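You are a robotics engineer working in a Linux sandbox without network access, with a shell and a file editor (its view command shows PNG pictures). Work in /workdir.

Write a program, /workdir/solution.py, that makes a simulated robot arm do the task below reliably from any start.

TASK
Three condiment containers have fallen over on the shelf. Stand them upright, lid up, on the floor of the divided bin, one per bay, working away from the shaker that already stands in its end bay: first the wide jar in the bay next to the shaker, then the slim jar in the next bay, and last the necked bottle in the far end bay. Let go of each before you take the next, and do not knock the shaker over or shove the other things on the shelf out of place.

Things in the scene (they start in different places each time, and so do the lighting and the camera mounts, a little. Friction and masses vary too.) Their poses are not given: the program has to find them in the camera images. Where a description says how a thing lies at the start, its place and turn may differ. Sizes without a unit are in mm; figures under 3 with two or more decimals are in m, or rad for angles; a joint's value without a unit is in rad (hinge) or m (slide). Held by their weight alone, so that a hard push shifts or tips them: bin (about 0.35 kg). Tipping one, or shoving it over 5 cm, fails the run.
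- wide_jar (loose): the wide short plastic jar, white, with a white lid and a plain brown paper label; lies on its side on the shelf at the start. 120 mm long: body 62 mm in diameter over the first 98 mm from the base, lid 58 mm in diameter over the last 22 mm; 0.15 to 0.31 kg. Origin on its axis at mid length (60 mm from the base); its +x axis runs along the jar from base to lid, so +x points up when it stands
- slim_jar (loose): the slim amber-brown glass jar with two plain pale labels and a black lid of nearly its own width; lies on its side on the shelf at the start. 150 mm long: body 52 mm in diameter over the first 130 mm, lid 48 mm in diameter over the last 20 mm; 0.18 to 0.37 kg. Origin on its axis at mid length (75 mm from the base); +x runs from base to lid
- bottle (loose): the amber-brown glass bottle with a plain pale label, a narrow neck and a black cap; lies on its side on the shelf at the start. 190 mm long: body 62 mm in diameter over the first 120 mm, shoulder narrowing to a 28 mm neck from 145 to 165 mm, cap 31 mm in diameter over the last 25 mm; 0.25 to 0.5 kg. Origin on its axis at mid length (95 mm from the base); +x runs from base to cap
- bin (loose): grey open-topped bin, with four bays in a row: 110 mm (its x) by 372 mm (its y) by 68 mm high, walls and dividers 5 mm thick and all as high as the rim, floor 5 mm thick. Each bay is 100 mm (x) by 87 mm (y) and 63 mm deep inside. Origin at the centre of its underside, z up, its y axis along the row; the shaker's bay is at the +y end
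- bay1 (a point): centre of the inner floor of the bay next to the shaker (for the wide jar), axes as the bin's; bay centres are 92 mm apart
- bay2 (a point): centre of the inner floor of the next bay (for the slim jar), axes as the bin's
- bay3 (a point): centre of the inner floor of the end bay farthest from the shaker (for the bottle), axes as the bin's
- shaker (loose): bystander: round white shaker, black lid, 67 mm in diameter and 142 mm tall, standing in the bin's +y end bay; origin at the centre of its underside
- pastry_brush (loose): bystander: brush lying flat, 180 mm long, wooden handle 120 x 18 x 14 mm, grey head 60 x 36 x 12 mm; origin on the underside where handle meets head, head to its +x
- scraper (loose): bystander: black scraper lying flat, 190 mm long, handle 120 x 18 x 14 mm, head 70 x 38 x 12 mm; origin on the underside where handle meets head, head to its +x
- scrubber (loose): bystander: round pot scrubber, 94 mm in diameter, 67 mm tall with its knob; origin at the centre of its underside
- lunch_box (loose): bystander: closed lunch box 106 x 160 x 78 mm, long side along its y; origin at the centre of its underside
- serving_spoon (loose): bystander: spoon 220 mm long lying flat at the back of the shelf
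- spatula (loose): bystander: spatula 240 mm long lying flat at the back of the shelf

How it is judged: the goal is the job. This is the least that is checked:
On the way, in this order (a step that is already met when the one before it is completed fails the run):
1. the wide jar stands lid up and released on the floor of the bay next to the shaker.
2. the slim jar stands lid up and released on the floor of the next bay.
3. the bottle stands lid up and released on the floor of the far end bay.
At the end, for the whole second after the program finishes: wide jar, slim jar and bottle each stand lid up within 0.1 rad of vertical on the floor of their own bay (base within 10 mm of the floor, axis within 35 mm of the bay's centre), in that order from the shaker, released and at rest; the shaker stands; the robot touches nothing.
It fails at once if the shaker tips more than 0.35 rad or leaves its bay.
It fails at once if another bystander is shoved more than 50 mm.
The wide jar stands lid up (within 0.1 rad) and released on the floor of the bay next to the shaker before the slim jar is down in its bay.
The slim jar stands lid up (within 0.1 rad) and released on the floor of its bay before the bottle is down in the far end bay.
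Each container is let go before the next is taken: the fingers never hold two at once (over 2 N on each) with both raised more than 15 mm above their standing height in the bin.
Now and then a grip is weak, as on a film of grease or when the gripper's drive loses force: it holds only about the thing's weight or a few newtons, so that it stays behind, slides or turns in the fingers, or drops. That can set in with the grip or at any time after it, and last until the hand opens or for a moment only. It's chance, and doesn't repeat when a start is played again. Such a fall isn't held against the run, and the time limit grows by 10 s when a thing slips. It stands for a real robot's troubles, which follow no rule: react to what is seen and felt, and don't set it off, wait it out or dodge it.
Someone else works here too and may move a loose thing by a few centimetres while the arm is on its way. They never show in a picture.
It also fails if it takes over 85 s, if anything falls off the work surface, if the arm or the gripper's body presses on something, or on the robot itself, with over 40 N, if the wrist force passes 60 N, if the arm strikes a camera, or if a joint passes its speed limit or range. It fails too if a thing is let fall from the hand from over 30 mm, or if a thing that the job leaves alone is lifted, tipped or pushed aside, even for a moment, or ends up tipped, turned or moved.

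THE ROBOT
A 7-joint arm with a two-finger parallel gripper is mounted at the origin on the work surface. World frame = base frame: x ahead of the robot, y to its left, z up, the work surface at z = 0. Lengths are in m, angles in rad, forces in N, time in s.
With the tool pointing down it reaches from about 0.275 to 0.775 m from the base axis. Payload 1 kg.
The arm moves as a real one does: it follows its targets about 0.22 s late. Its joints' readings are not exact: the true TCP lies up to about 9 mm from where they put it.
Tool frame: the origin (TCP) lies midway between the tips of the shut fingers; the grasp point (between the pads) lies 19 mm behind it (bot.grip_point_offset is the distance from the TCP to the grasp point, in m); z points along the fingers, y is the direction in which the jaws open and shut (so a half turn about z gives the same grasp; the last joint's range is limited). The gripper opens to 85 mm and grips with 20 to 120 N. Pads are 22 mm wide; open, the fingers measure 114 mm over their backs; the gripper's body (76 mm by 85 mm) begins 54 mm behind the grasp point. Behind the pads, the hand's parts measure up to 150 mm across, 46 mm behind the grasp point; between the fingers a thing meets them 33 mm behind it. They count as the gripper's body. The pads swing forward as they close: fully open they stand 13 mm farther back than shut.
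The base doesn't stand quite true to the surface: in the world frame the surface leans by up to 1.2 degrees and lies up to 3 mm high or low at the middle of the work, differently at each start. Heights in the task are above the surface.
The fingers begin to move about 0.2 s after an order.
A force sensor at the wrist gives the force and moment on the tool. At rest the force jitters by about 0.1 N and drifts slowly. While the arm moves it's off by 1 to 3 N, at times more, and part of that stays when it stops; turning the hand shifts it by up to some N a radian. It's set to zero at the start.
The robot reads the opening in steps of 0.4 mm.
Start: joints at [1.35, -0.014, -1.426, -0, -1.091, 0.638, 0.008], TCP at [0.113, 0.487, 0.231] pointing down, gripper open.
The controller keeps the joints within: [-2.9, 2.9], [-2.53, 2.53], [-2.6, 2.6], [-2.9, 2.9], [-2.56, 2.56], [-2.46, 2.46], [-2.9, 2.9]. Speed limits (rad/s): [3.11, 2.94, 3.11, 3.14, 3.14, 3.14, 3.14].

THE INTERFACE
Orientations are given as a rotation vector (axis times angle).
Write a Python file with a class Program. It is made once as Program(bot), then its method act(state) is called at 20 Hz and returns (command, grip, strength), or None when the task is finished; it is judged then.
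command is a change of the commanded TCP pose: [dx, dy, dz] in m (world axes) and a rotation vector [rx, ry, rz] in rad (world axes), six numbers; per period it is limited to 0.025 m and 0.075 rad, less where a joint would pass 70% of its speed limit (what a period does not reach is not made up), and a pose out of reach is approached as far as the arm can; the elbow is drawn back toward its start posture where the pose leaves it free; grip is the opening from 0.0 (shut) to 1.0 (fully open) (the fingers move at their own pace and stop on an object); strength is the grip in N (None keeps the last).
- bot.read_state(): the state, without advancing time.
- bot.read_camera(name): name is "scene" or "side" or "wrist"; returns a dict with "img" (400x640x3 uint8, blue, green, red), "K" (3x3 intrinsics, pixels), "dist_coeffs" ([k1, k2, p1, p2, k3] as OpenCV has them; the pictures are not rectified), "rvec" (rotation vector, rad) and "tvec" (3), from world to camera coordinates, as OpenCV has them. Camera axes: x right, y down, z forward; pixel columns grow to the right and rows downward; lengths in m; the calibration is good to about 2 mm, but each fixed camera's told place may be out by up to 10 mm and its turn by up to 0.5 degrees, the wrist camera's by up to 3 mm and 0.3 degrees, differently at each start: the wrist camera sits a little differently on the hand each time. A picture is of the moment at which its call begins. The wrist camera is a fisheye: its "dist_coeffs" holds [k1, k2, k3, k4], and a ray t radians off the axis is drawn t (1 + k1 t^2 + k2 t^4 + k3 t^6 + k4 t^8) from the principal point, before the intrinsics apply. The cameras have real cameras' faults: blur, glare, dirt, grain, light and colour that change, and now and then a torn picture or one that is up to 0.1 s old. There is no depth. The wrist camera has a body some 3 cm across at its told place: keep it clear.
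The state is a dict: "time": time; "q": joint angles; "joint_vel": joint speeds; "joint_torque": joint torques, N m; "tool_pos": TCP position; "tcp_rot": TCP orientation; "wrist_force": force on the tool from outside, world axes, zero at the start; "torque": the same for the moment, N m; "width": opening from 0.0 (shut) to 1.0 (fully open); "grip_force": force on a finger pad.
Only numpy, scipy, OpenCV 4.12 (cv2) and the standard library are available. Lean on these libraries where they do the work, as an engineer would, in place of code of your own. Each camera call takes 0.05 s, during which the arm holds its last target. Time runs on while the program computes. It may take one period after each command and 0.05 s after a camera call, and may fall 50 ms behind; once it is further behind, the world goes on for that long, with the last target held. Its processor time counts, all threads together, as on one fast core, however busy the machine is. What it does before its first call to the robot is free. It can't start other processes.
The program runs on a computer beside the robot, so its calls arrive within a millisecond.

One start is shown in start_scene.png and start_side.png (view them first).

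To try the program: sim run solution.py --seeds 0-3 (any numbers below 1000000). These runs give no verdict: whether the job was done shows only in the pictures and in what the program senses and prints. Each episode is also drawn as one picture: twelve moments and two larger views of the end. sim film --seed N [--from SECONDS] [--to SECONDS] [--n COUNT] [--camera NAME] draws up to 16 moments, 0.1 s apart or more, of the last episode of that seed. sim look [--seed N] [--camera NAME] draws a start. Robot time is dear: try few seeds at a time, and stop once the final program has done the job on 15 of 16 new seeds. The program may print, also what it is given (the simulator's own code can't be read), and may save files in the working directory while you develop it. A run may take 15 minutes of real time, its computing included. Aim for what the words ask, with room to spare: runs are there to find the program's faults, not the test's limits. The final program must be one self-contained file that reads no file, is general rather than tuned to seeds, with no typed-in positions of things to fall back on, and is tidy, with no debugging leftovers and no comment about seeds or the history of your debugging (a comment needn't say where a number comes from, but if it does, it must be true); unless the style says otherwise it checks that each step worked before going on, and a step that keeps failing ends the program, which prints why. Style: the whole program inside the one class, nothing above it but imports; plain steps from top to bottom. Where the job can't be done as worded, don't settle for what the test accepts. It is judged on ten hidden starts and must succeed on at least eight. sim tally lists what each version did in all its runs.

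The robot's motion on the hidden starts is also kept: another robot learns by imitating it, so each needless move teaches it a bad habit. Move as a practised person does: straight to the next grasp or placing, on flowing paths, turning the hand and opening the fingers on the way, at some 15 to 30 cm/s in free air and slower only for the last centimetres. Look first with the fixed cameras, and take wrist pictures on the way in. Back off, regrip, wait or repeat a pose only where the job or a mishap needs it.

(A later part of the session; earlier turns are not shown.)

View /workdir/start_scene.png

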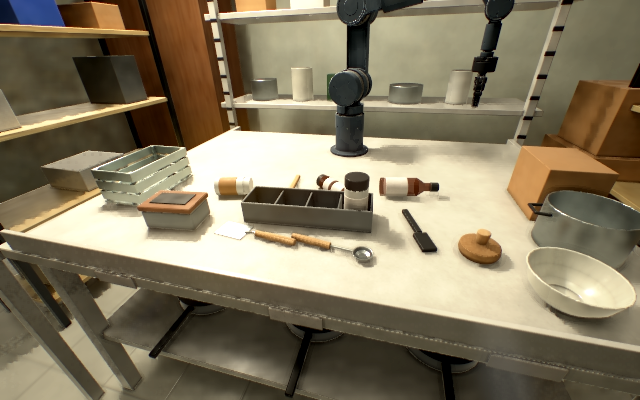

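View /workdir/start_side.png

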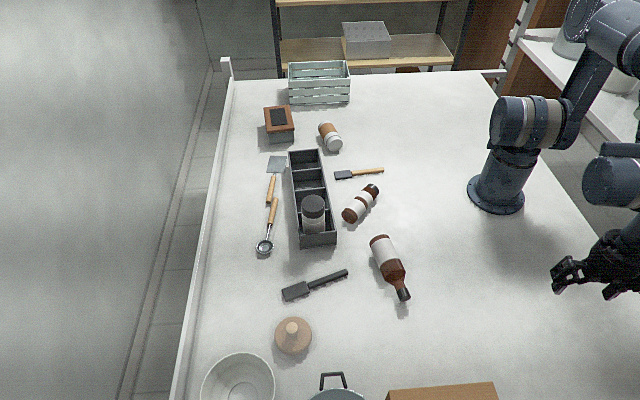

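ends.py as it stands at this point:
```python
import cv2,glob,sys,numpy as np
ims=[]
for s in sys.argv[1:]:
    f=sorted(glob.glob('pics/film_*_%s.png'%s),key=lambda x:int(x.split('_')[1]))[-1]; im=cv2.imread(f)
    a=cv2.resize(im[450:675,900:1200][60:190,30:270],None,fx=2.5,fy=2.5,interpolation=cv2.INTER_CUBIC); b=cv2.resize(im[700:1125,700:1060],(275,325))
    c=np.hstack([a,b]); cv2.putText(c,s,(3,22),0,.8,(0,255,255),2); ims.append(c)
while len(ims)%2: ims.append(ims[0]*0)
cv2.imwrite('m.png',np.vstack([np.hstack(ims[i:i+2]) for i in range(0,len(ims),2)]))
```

Call bash:
```json
{"restart": true}
```

```bash
cd /workdir; md5sum solution.py v13.py v14.py v15.py; diff v14.py solution.py; python -m py_compile solution.py && echo compiles; ls -lt --time-style=full-iso pics | head -14; timeout 30 sim tally | tail -12
```

```text
750932205bc5d6835bfcb6c2997bbbe4  solution.py
214cdca5e442617083c627ad8e90076e  v13.py
1ab6875404060d4d7a8a9e3a83a6d37d  v14.py
750932205bc5d6835bfcb6c2997bbbe4  v15.py
889,890c889,891
<             results += [self.refine(thing, views, others, *guess, spread)
<                         for guess in self.search(thing, views, *self.combine(grid, rots @ start.rot), 2)]
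---
>             guesses = self.search(thing, views, *self.combine(grid, rots @ start.rot), 2)
>             guesses.append((guesses[0][0], start.rot))  # a short thing's looks say more of its place than of its turn
>             results += [self.refine(thing, views, others, *guess, spread) for guess in guesses]
compiles
total 160256
-rw-r--r-- 1 agent agent 1725295 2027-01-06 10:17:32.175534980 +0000 film_135_500.png
-rw-r--r-- 1 agent agent 1317718 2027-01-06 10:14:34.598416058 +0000 part_13_500.png
-rw-r--r-- 1 agent agent 1795960 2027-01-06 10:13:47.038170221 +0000 film_134_503.png
-rw-r--r-- 1 agent agent 1762071 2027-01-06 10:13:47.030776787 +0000 film_134_502.png
-rw-r--r-- 1 agent agent 1792025 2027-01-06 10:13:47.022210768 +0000 film_134_501.png
-rw-r--r-- 1 agent agent 1747717 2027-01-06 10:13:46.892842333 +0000 film_134_500.png
-rw-r--r-- 1 agent agent 1740372 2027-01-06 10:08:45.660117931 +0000 film_130_421.png
-rw-r--r-- 1 agent agent 1236595 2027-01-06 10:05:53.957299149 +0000 part_12_411.png
-rw-r--r-- 1 agent agent 1184599 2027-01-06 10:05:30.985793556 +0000 part_11_421.png
-rw-r--r-- 1 agent agent 1108790 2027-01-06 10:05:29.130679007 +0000 part_10_420.png
-rw-r--r-- 1 agent agent 1528610 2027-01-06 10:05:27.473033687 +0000 part_9_421.png
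-rw-r--r-- 1 agent agent 1743121 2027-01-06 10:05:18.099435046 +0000 film_129_421.png
-rw-r--r-- 1 agent agent 1760218 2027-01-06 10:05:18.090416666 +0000 film_129_420.png
version 20, dev.py: 2 runs, on seeds 205,207; peak wrist force 24 N, highest fall 0 mm, largest shift of a thing to be left alone 0 mm
version 21, solution.py: 4 runs, on seeds 400-403; peak wrist force 23 N, highest fall 0 mm, largest shift of a thing to be left alone 1 mm
version 22, dev.py: 1 runs, on seeds 402; peak wrist force 23 N, highest fall 0 mm, largest shift of a thing to be left alone 3 mm
version 23, dev.py: 2 runs, on seeds 304,402; peak wrist force 24 N, highest fall 0 mm, largest shift of a thing to be left alone 0 mm
version 24, dev.py: 1 runs, on seeds 307; peak wrist force 61 N, highest fall 0 mm, largest shift of a thing to be left alone 0 mm
version 25, dev.py: 1 runs, on seeds 307; peak wrist force 23 N, highest fall 0 mm, largest shift of a thing to be left alone 0 mm
version 26, dev.py: 1 runs, on seeds 402; peak wrist force 36 N, highest fall 0 mm, largest shift of a thing to be left alone 0 mm
version 27, solution.py: 12 runs, on seeds 410-421; peak wrist force 25 N, highest fall 0 mm, largest shift of a thing to be left alone 0 mm
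version 28, dev.py: 1 runs, on seeds 421; peak wrist force 24 N, highest fall 0 mm, largest shift of a thing to be left alone 0 mm
version 29, solution.py: 4 runs, on seeds 500-503; peak wrist force 21 N, highest fall 0 mm, largest shift of a thing to be left alone 0 mm
version 30, dev.py: 1 runs, on seeds 500; peak wrist force 19 N, highest fall 0 mm, largest shift of a thing to be left alone 0 mm
version 31, solution.py as it stands: 4 runs, on seeds 600-603; peak wrist force 27 N, highest fall 0 mm, largest shift of a thing to be left alone 0 mm
```

```bash
cd /workdir && grep -l "seed 600" /tmp/bash_jobs.*/*/stdout 2>/dev/null | head -3 | xargs -r cat | head -30; timeout 15 sim film --seed 600 --from 27 --n 4 2>&1 | tail -2; timeout 270 sim run solution.py --seeds 604-607 > f1.txt 2>&1; cat f1.txt
```

```text
picture: /workdir/pics/part_14_600.png
seed 604: ran (32.81 s, 1.01 s of it while the program computed)
  peaks (forces smoothed over 0.04 s; joint_speed as a share of its limit): {'wrist_N': 18.97, 'joint_speed': 0.52}; upsets: ['wide_jar was moved 19 mm at 4.3 s']
  printed:
    All three stand in their bays.
seed 605: ran (31.42 s, 1.32 s of it while the program computed)
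  peaks (forces smoothed over 0.04 s; joint_speed as a share of its limit): {'wrist_N': 27.23, 'joint_speed': 0.51}
  printed:
    All three stand in their bays.
seed 606: ran (30.48 s, 0.88 s of it while the program computed)
  peaks (forces smoothed over 0.04 s; joint_speed as a share of its limit): {'wrist_N': 28.23, 'joint_speed': 0.51}; upsets: ['wide_jar was moved 31 mm at 2.7 s']
  printed:
    All three stand in their bays.
seed 607: ran (32.68 s, 0.93 s of it while the program computed)
  peaks (forces smoothed over 0.04 s; joint_speed as a share of its limit): {'wrist_N': 22.06, 'joint_speed': 0.51}; upsets: ['wide_jar was moved 21 mm at 4.2 s']
  printed:
    All three stand in their bays.
seed 604 drawn, picture: /workdir/pics/film_143_604.png
seed 605 drawn, picture: /workdir/pics/film_143_605.png
seed 606 drawn, picture: /workdir/pics/film_143_606.png
seed 607 drawn, picture: /workdir/pics/film_143_607.png
4 run
```

```bash
cd /workdir && timeout 230 sim run solution.py --seeds 608-611 > f2.txt 2>&1; grep -v drawn f2.txt
```

```text
seed 608: ran (28.93 s, 0.68 s of it while the program computed)
  peaks (forces smoothed over 0.04 s; joint_speed as a share of its limit): {'wrist_N': 24.41, 'joint_speed': 0.46}; upsets: ['wide_jar was moved 16 mm at 2.4 s']
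  printed:
    At 14.5 s: the slim jar slipped.
    All three stand in their bays.
seed 609: ran (27.4 s, 0.6 s of it while the program computed)
  peaks (forces smoothed over 0.04 s; joint_speed as a share of its limit): {'wrist_N': 19.61, 'joint_speed': 0.48}; upsets: ['wide_jar was moved 28 mm at 2.2 s']
  printed:
    All three stand in their bays.
seed 610: ran (32.52 s, 0.57 s of it while the program computed)
  peaks (forces smoothed over 0.04 s; joint_speed as a share of its limit): {'wrist_N': 17.18, 'joint_speed': 0.48}
  printed:
    All three stand in their bays.
seed 611: ran (38.76 s, 0.96 s of it while the program computed)
  peaks (forces smoothed over 0.04 s; joint_speed as a share of its limit): {'wrist_N': 19.77, 'joint_speed': 0.51}
  printed:
    At 16.9 s: the slim jar slipped.
    At 19.4 s: the slim jar is back on the shelf for a new grip.
    All three stand in their bays.
4 run
```

```bash
cd /workdir && timeout 230 sim run solution.py --seeds 612-615 > f3.txt 2>&1; grep -v drawn f3.txt; python ends.py 604 605 606 607 608 609 610 611 612 613 614 615; for s in 600 601 602 603; do timeout 15 sim film --seed $s --from 0 --n 12 --camera scene 2>&1 | tail -1; done
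```

View /workdir/m.png

```text
seed 612: ran (28.91 s, 0.86 s of it while the program computed)
  peaks (forces smoothed over 0.04 s; joint_speed as a share of its limit): {'wrist_N': 17.97, 'joint_speed': 0.56}
  printed:
    All three stand in their bays.
seed 613: ran (29.71 s, 0.66 s of it while the program computed)
  peaks (forces smoothed over 0.04 s; joint_speed as a share of its limit): {'wrist_N': 19.32, 'joint_speed': 0.51}
  printed:
    All three stand in their bays.
seed 614: ran (32.63 s, 0.68 s of it while the program computed)
  peaks (forces smoothed over 0.04 s; joint_speed as a share of its limit): {'wrist_N': 19.67, 'joint_speed': 0.5}
  printed:
    All three stand in their bays.
seed 615: ran (28.89 s, 0.79 s of it while the program computed)
  peaks (forces smoothed over 0.04 s; joint_speed as a share of its limit): {'wrist_N': 18.22, 'joint_speed': 0.52}; upsets: ['wide_jar was moved 25 mm at 1.8 s']
  printed:
    All three stand in their bays.
4 run
picture: /workdir/pics/part_15_600.png
picture: /workdir/pics/part_16_601.png
picture: /workdir/pics/part_17_602.png
picture: /workdir/pics/part_18_603.png
```

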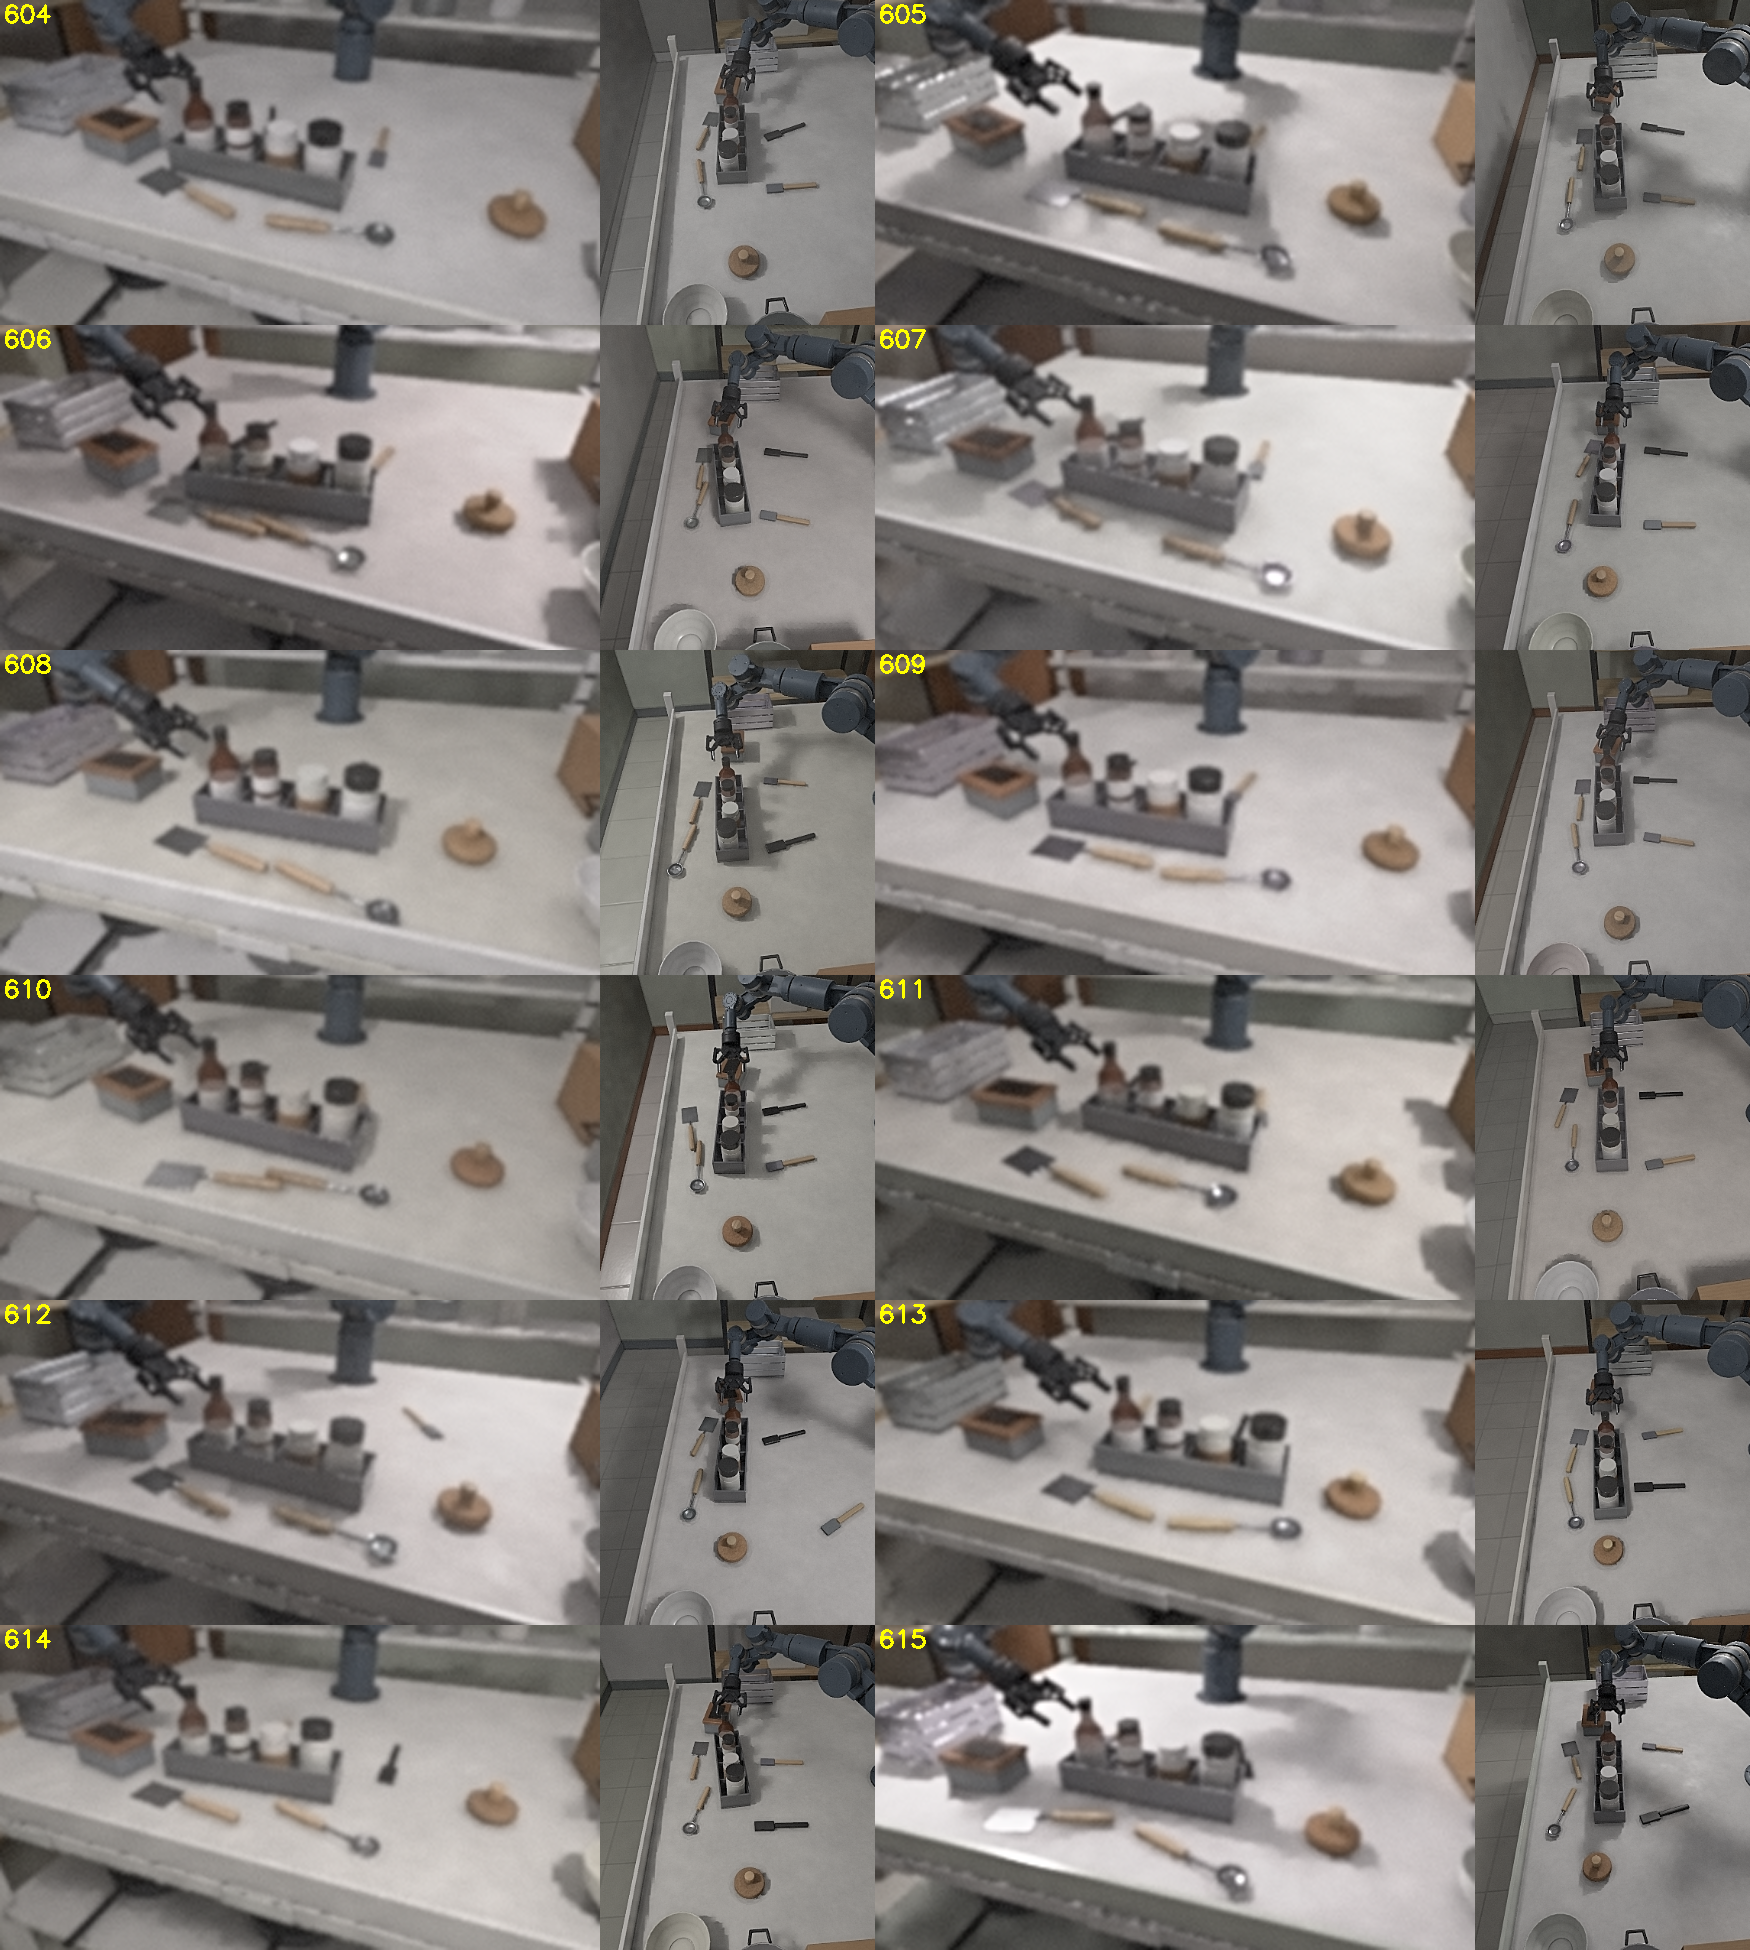

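```bash
cd /workdir && f=$(timeout 15 sim film --seed 611 --from 15.6 --to 19.4 --n 4 --camera wrist | sed 's/picture: //'); python - "$f" <<'E'
import cv2,sys,numpy as np
rows=[]
for i,s in zip(range(15,19),range(600,604)):
    im=cv2.imread('pics/part_%d_%d.png'%(i,s)); h,w=im.shape[0]//3,im.shape[1]//4
    c=cv2.resize(im[2*h:,3*w:],(750,562),interpolation=cv2.INTER_CUBIC); cv2.putText(c,str(s),(660,30),0,1,(0,255,255),2); rows.append(c)
x=cv2.imread(sys.argv[1]); x=cv2.resize(x,(1500,x.shape[0]*1500//x.shape[1]))
cv2.imwrite('m.png',np.vstack([np.hstack(rows[:2]),np.hstack(rows[2:]),x]))
E
timeout 20 sim tally | tail -1; md5sum solution.py v15.py; grep -n -i "seed\|debug\|open(\|pickle" solution.py; head -9 solution.py
```

View /workdir/m.png

```text
version 31, solution.py as it stands: 16 runs, on seeds 600-615; peak wrist force 28 N, highest fall 0 mm, largest shift of a thing to be left alone 0 mm
750932205bc5d6835bfcb6c2997bbbe4  solution.py
750932205bc5d6835bfcb6c2997bbbe4  v15.py
from types import SimpleNamespace

import cv2
import numpy as np
from scipy.ndimage import gaussian_filter1d, median_filter
from scipy.spatial.transform import Rotation


class Program:
```

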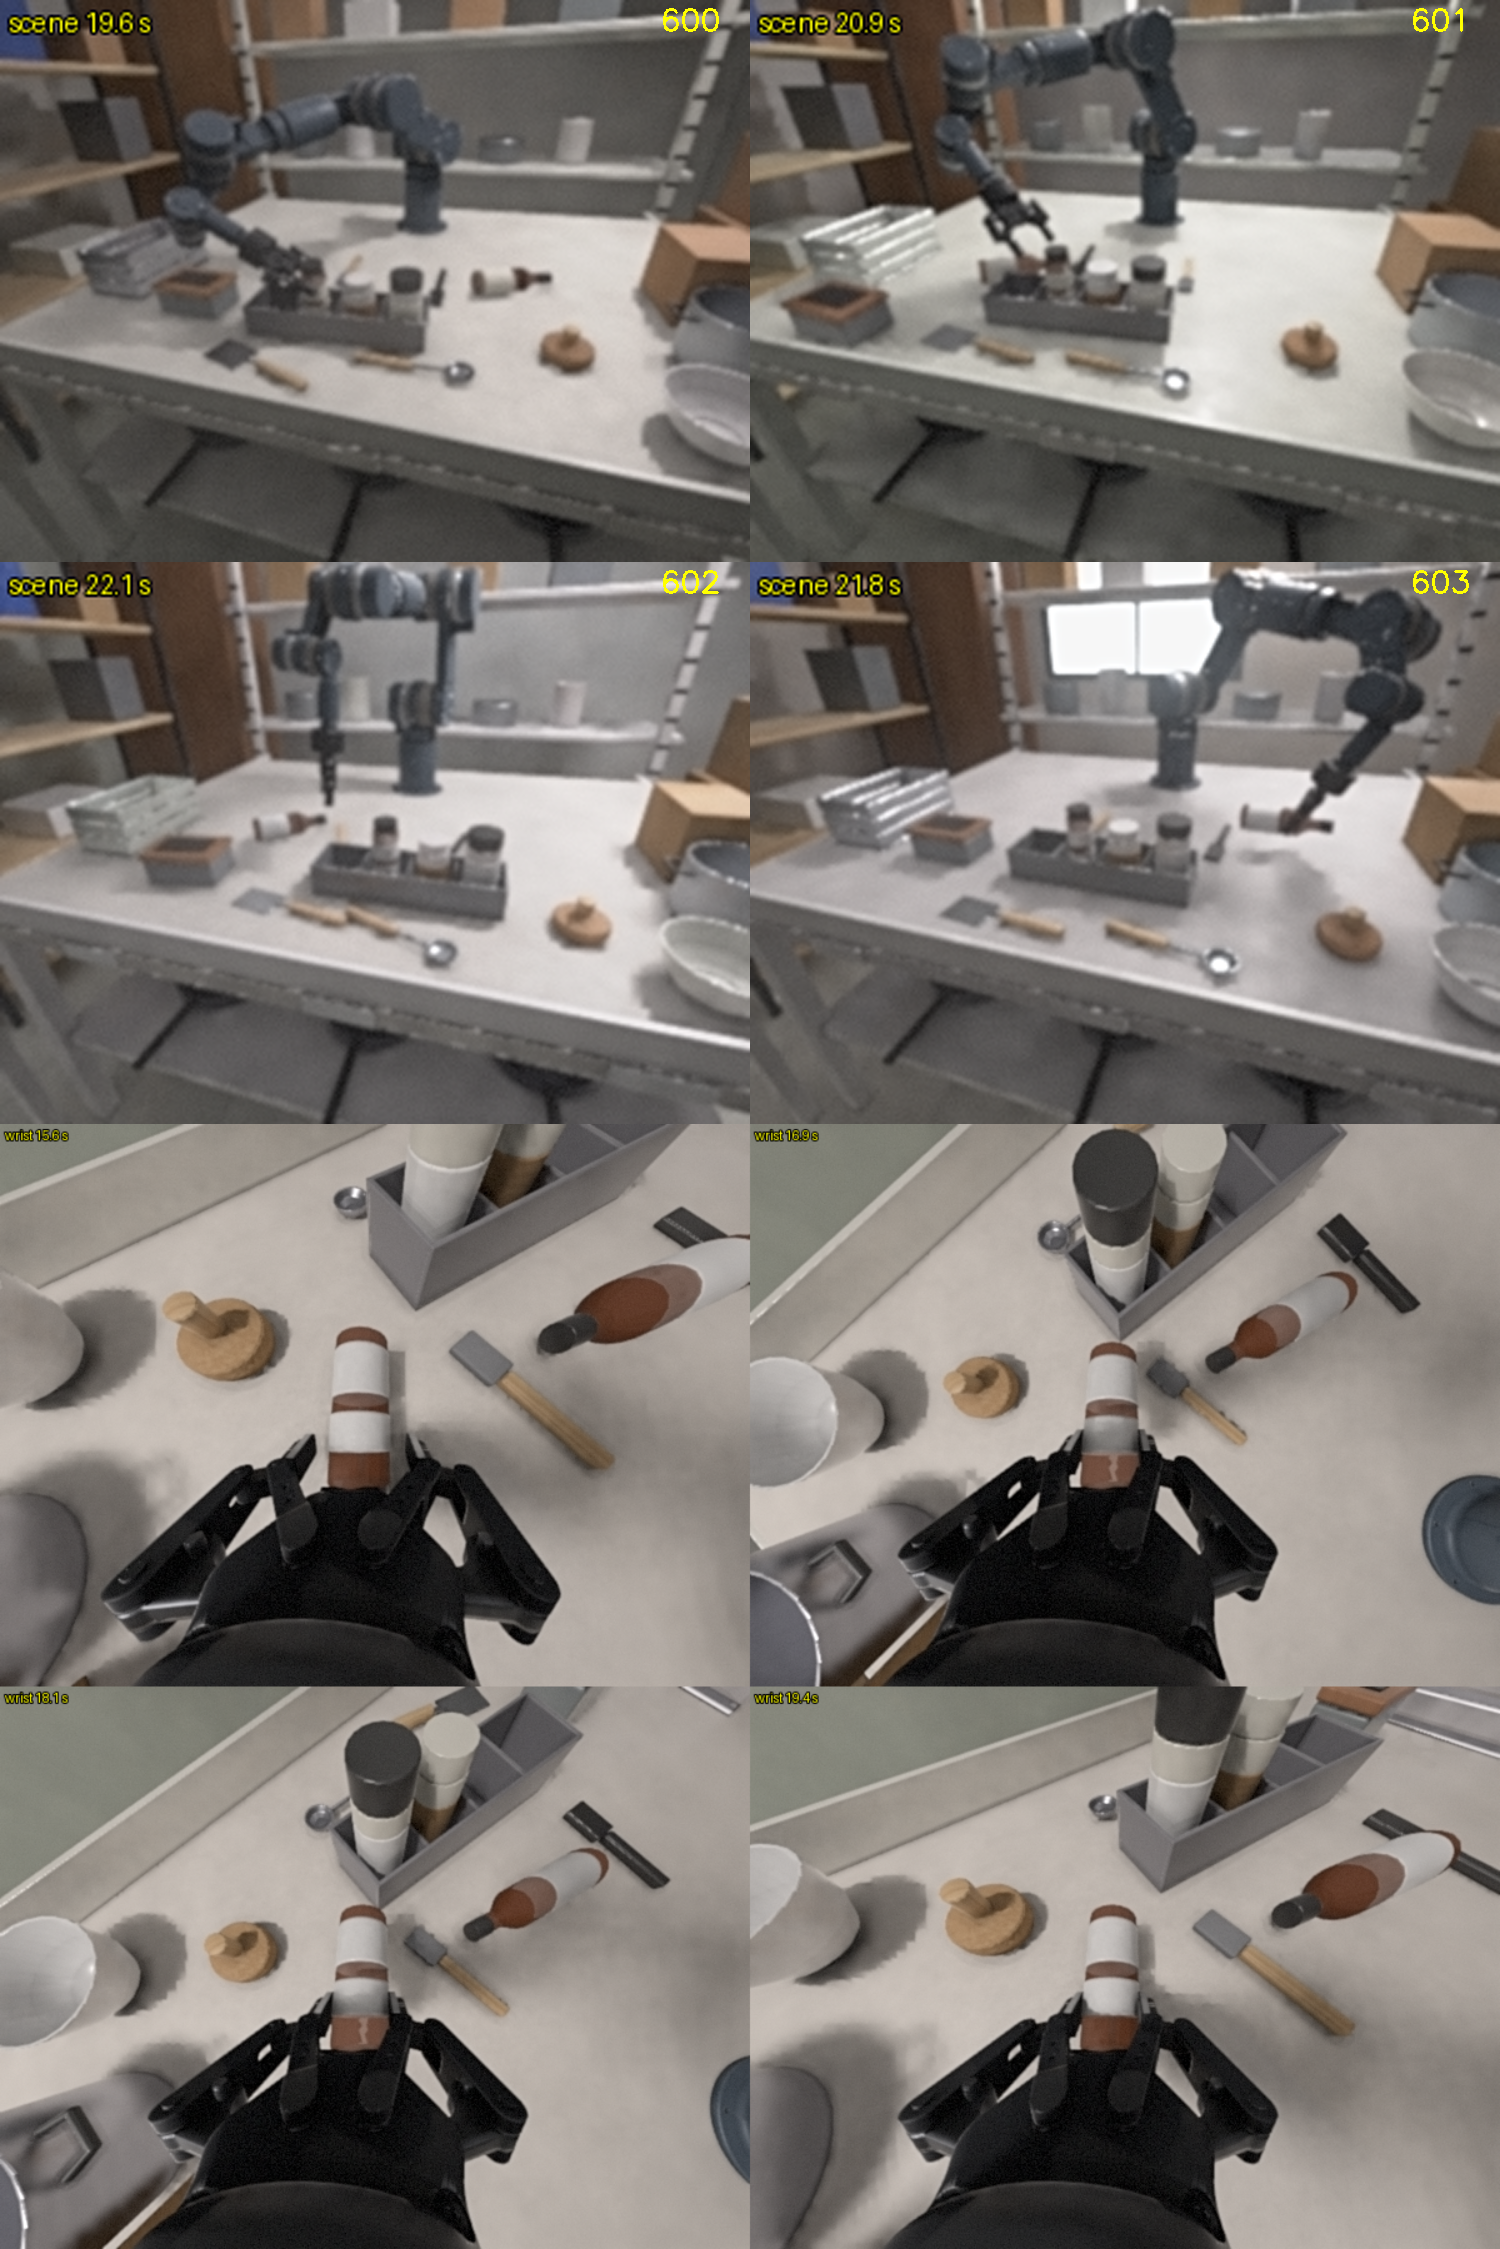

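```bash
cd /workdir && timeout 220 sim run solution.py --seeds 600-603 > f4.txt 2>&1; grep -v drawn f4.txt; timeout 10 python ends.py 600 601 602 603; timeout 15 sim tally | tail -1
```

View /workdir/m.png

```text
seed 600: ran (31.61 s, 0.61 s of it while the program computed)
  peaks (forces smoothed over 0.04 s; joint_speed as a share of its limit): {'wrist_N': 18.61, 'joint_speed': 0.51}
  printed:
    All three stand in their bays.
seed 601: ran (30.53 s, 1.43 s of it while the program computed)
  peaks (forces smoothed over 0.04 s; joint_speed as a share of its limit): {'wrist_N': 16.27, 'joint_speed': 0.53}
  printed:
    All three stand in their bays.
seed 602: ran (31.04 s, 0.74 s of it while the program computed)
  peaks (forces smoothed over 0.04 s; joint_speed as a share of its limit): {'wrist_N': 25.92, 'joint_speed': 0.49}
  printed:
    All three stand in their bays.
seed 603: ran (28.81 s, 0.76 s of it while the program computed)
  peaks (forces smoothed over 0.04 s; joint_speed as a share of its limit): {'wrist_N': 27.41, 'joint_speed': 0.44}
  printed:
    All three stand in their bays.
4 run
version 31, solution.py as it stands: 20 runs, on seeds 600-615; peak wrist force 28 N, highest fall 0 mm, largest shift of a thing to be left alone 0 mm
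```

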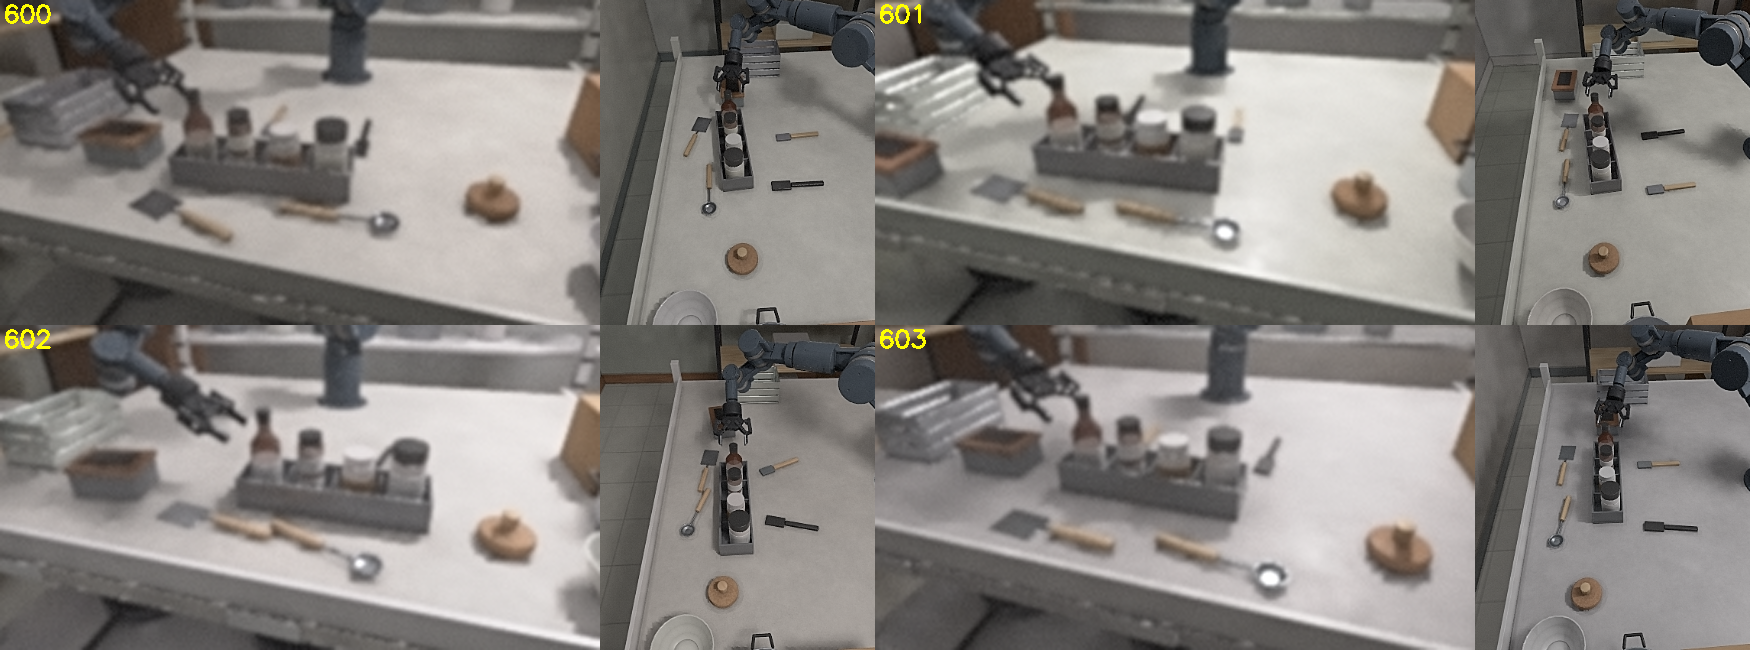

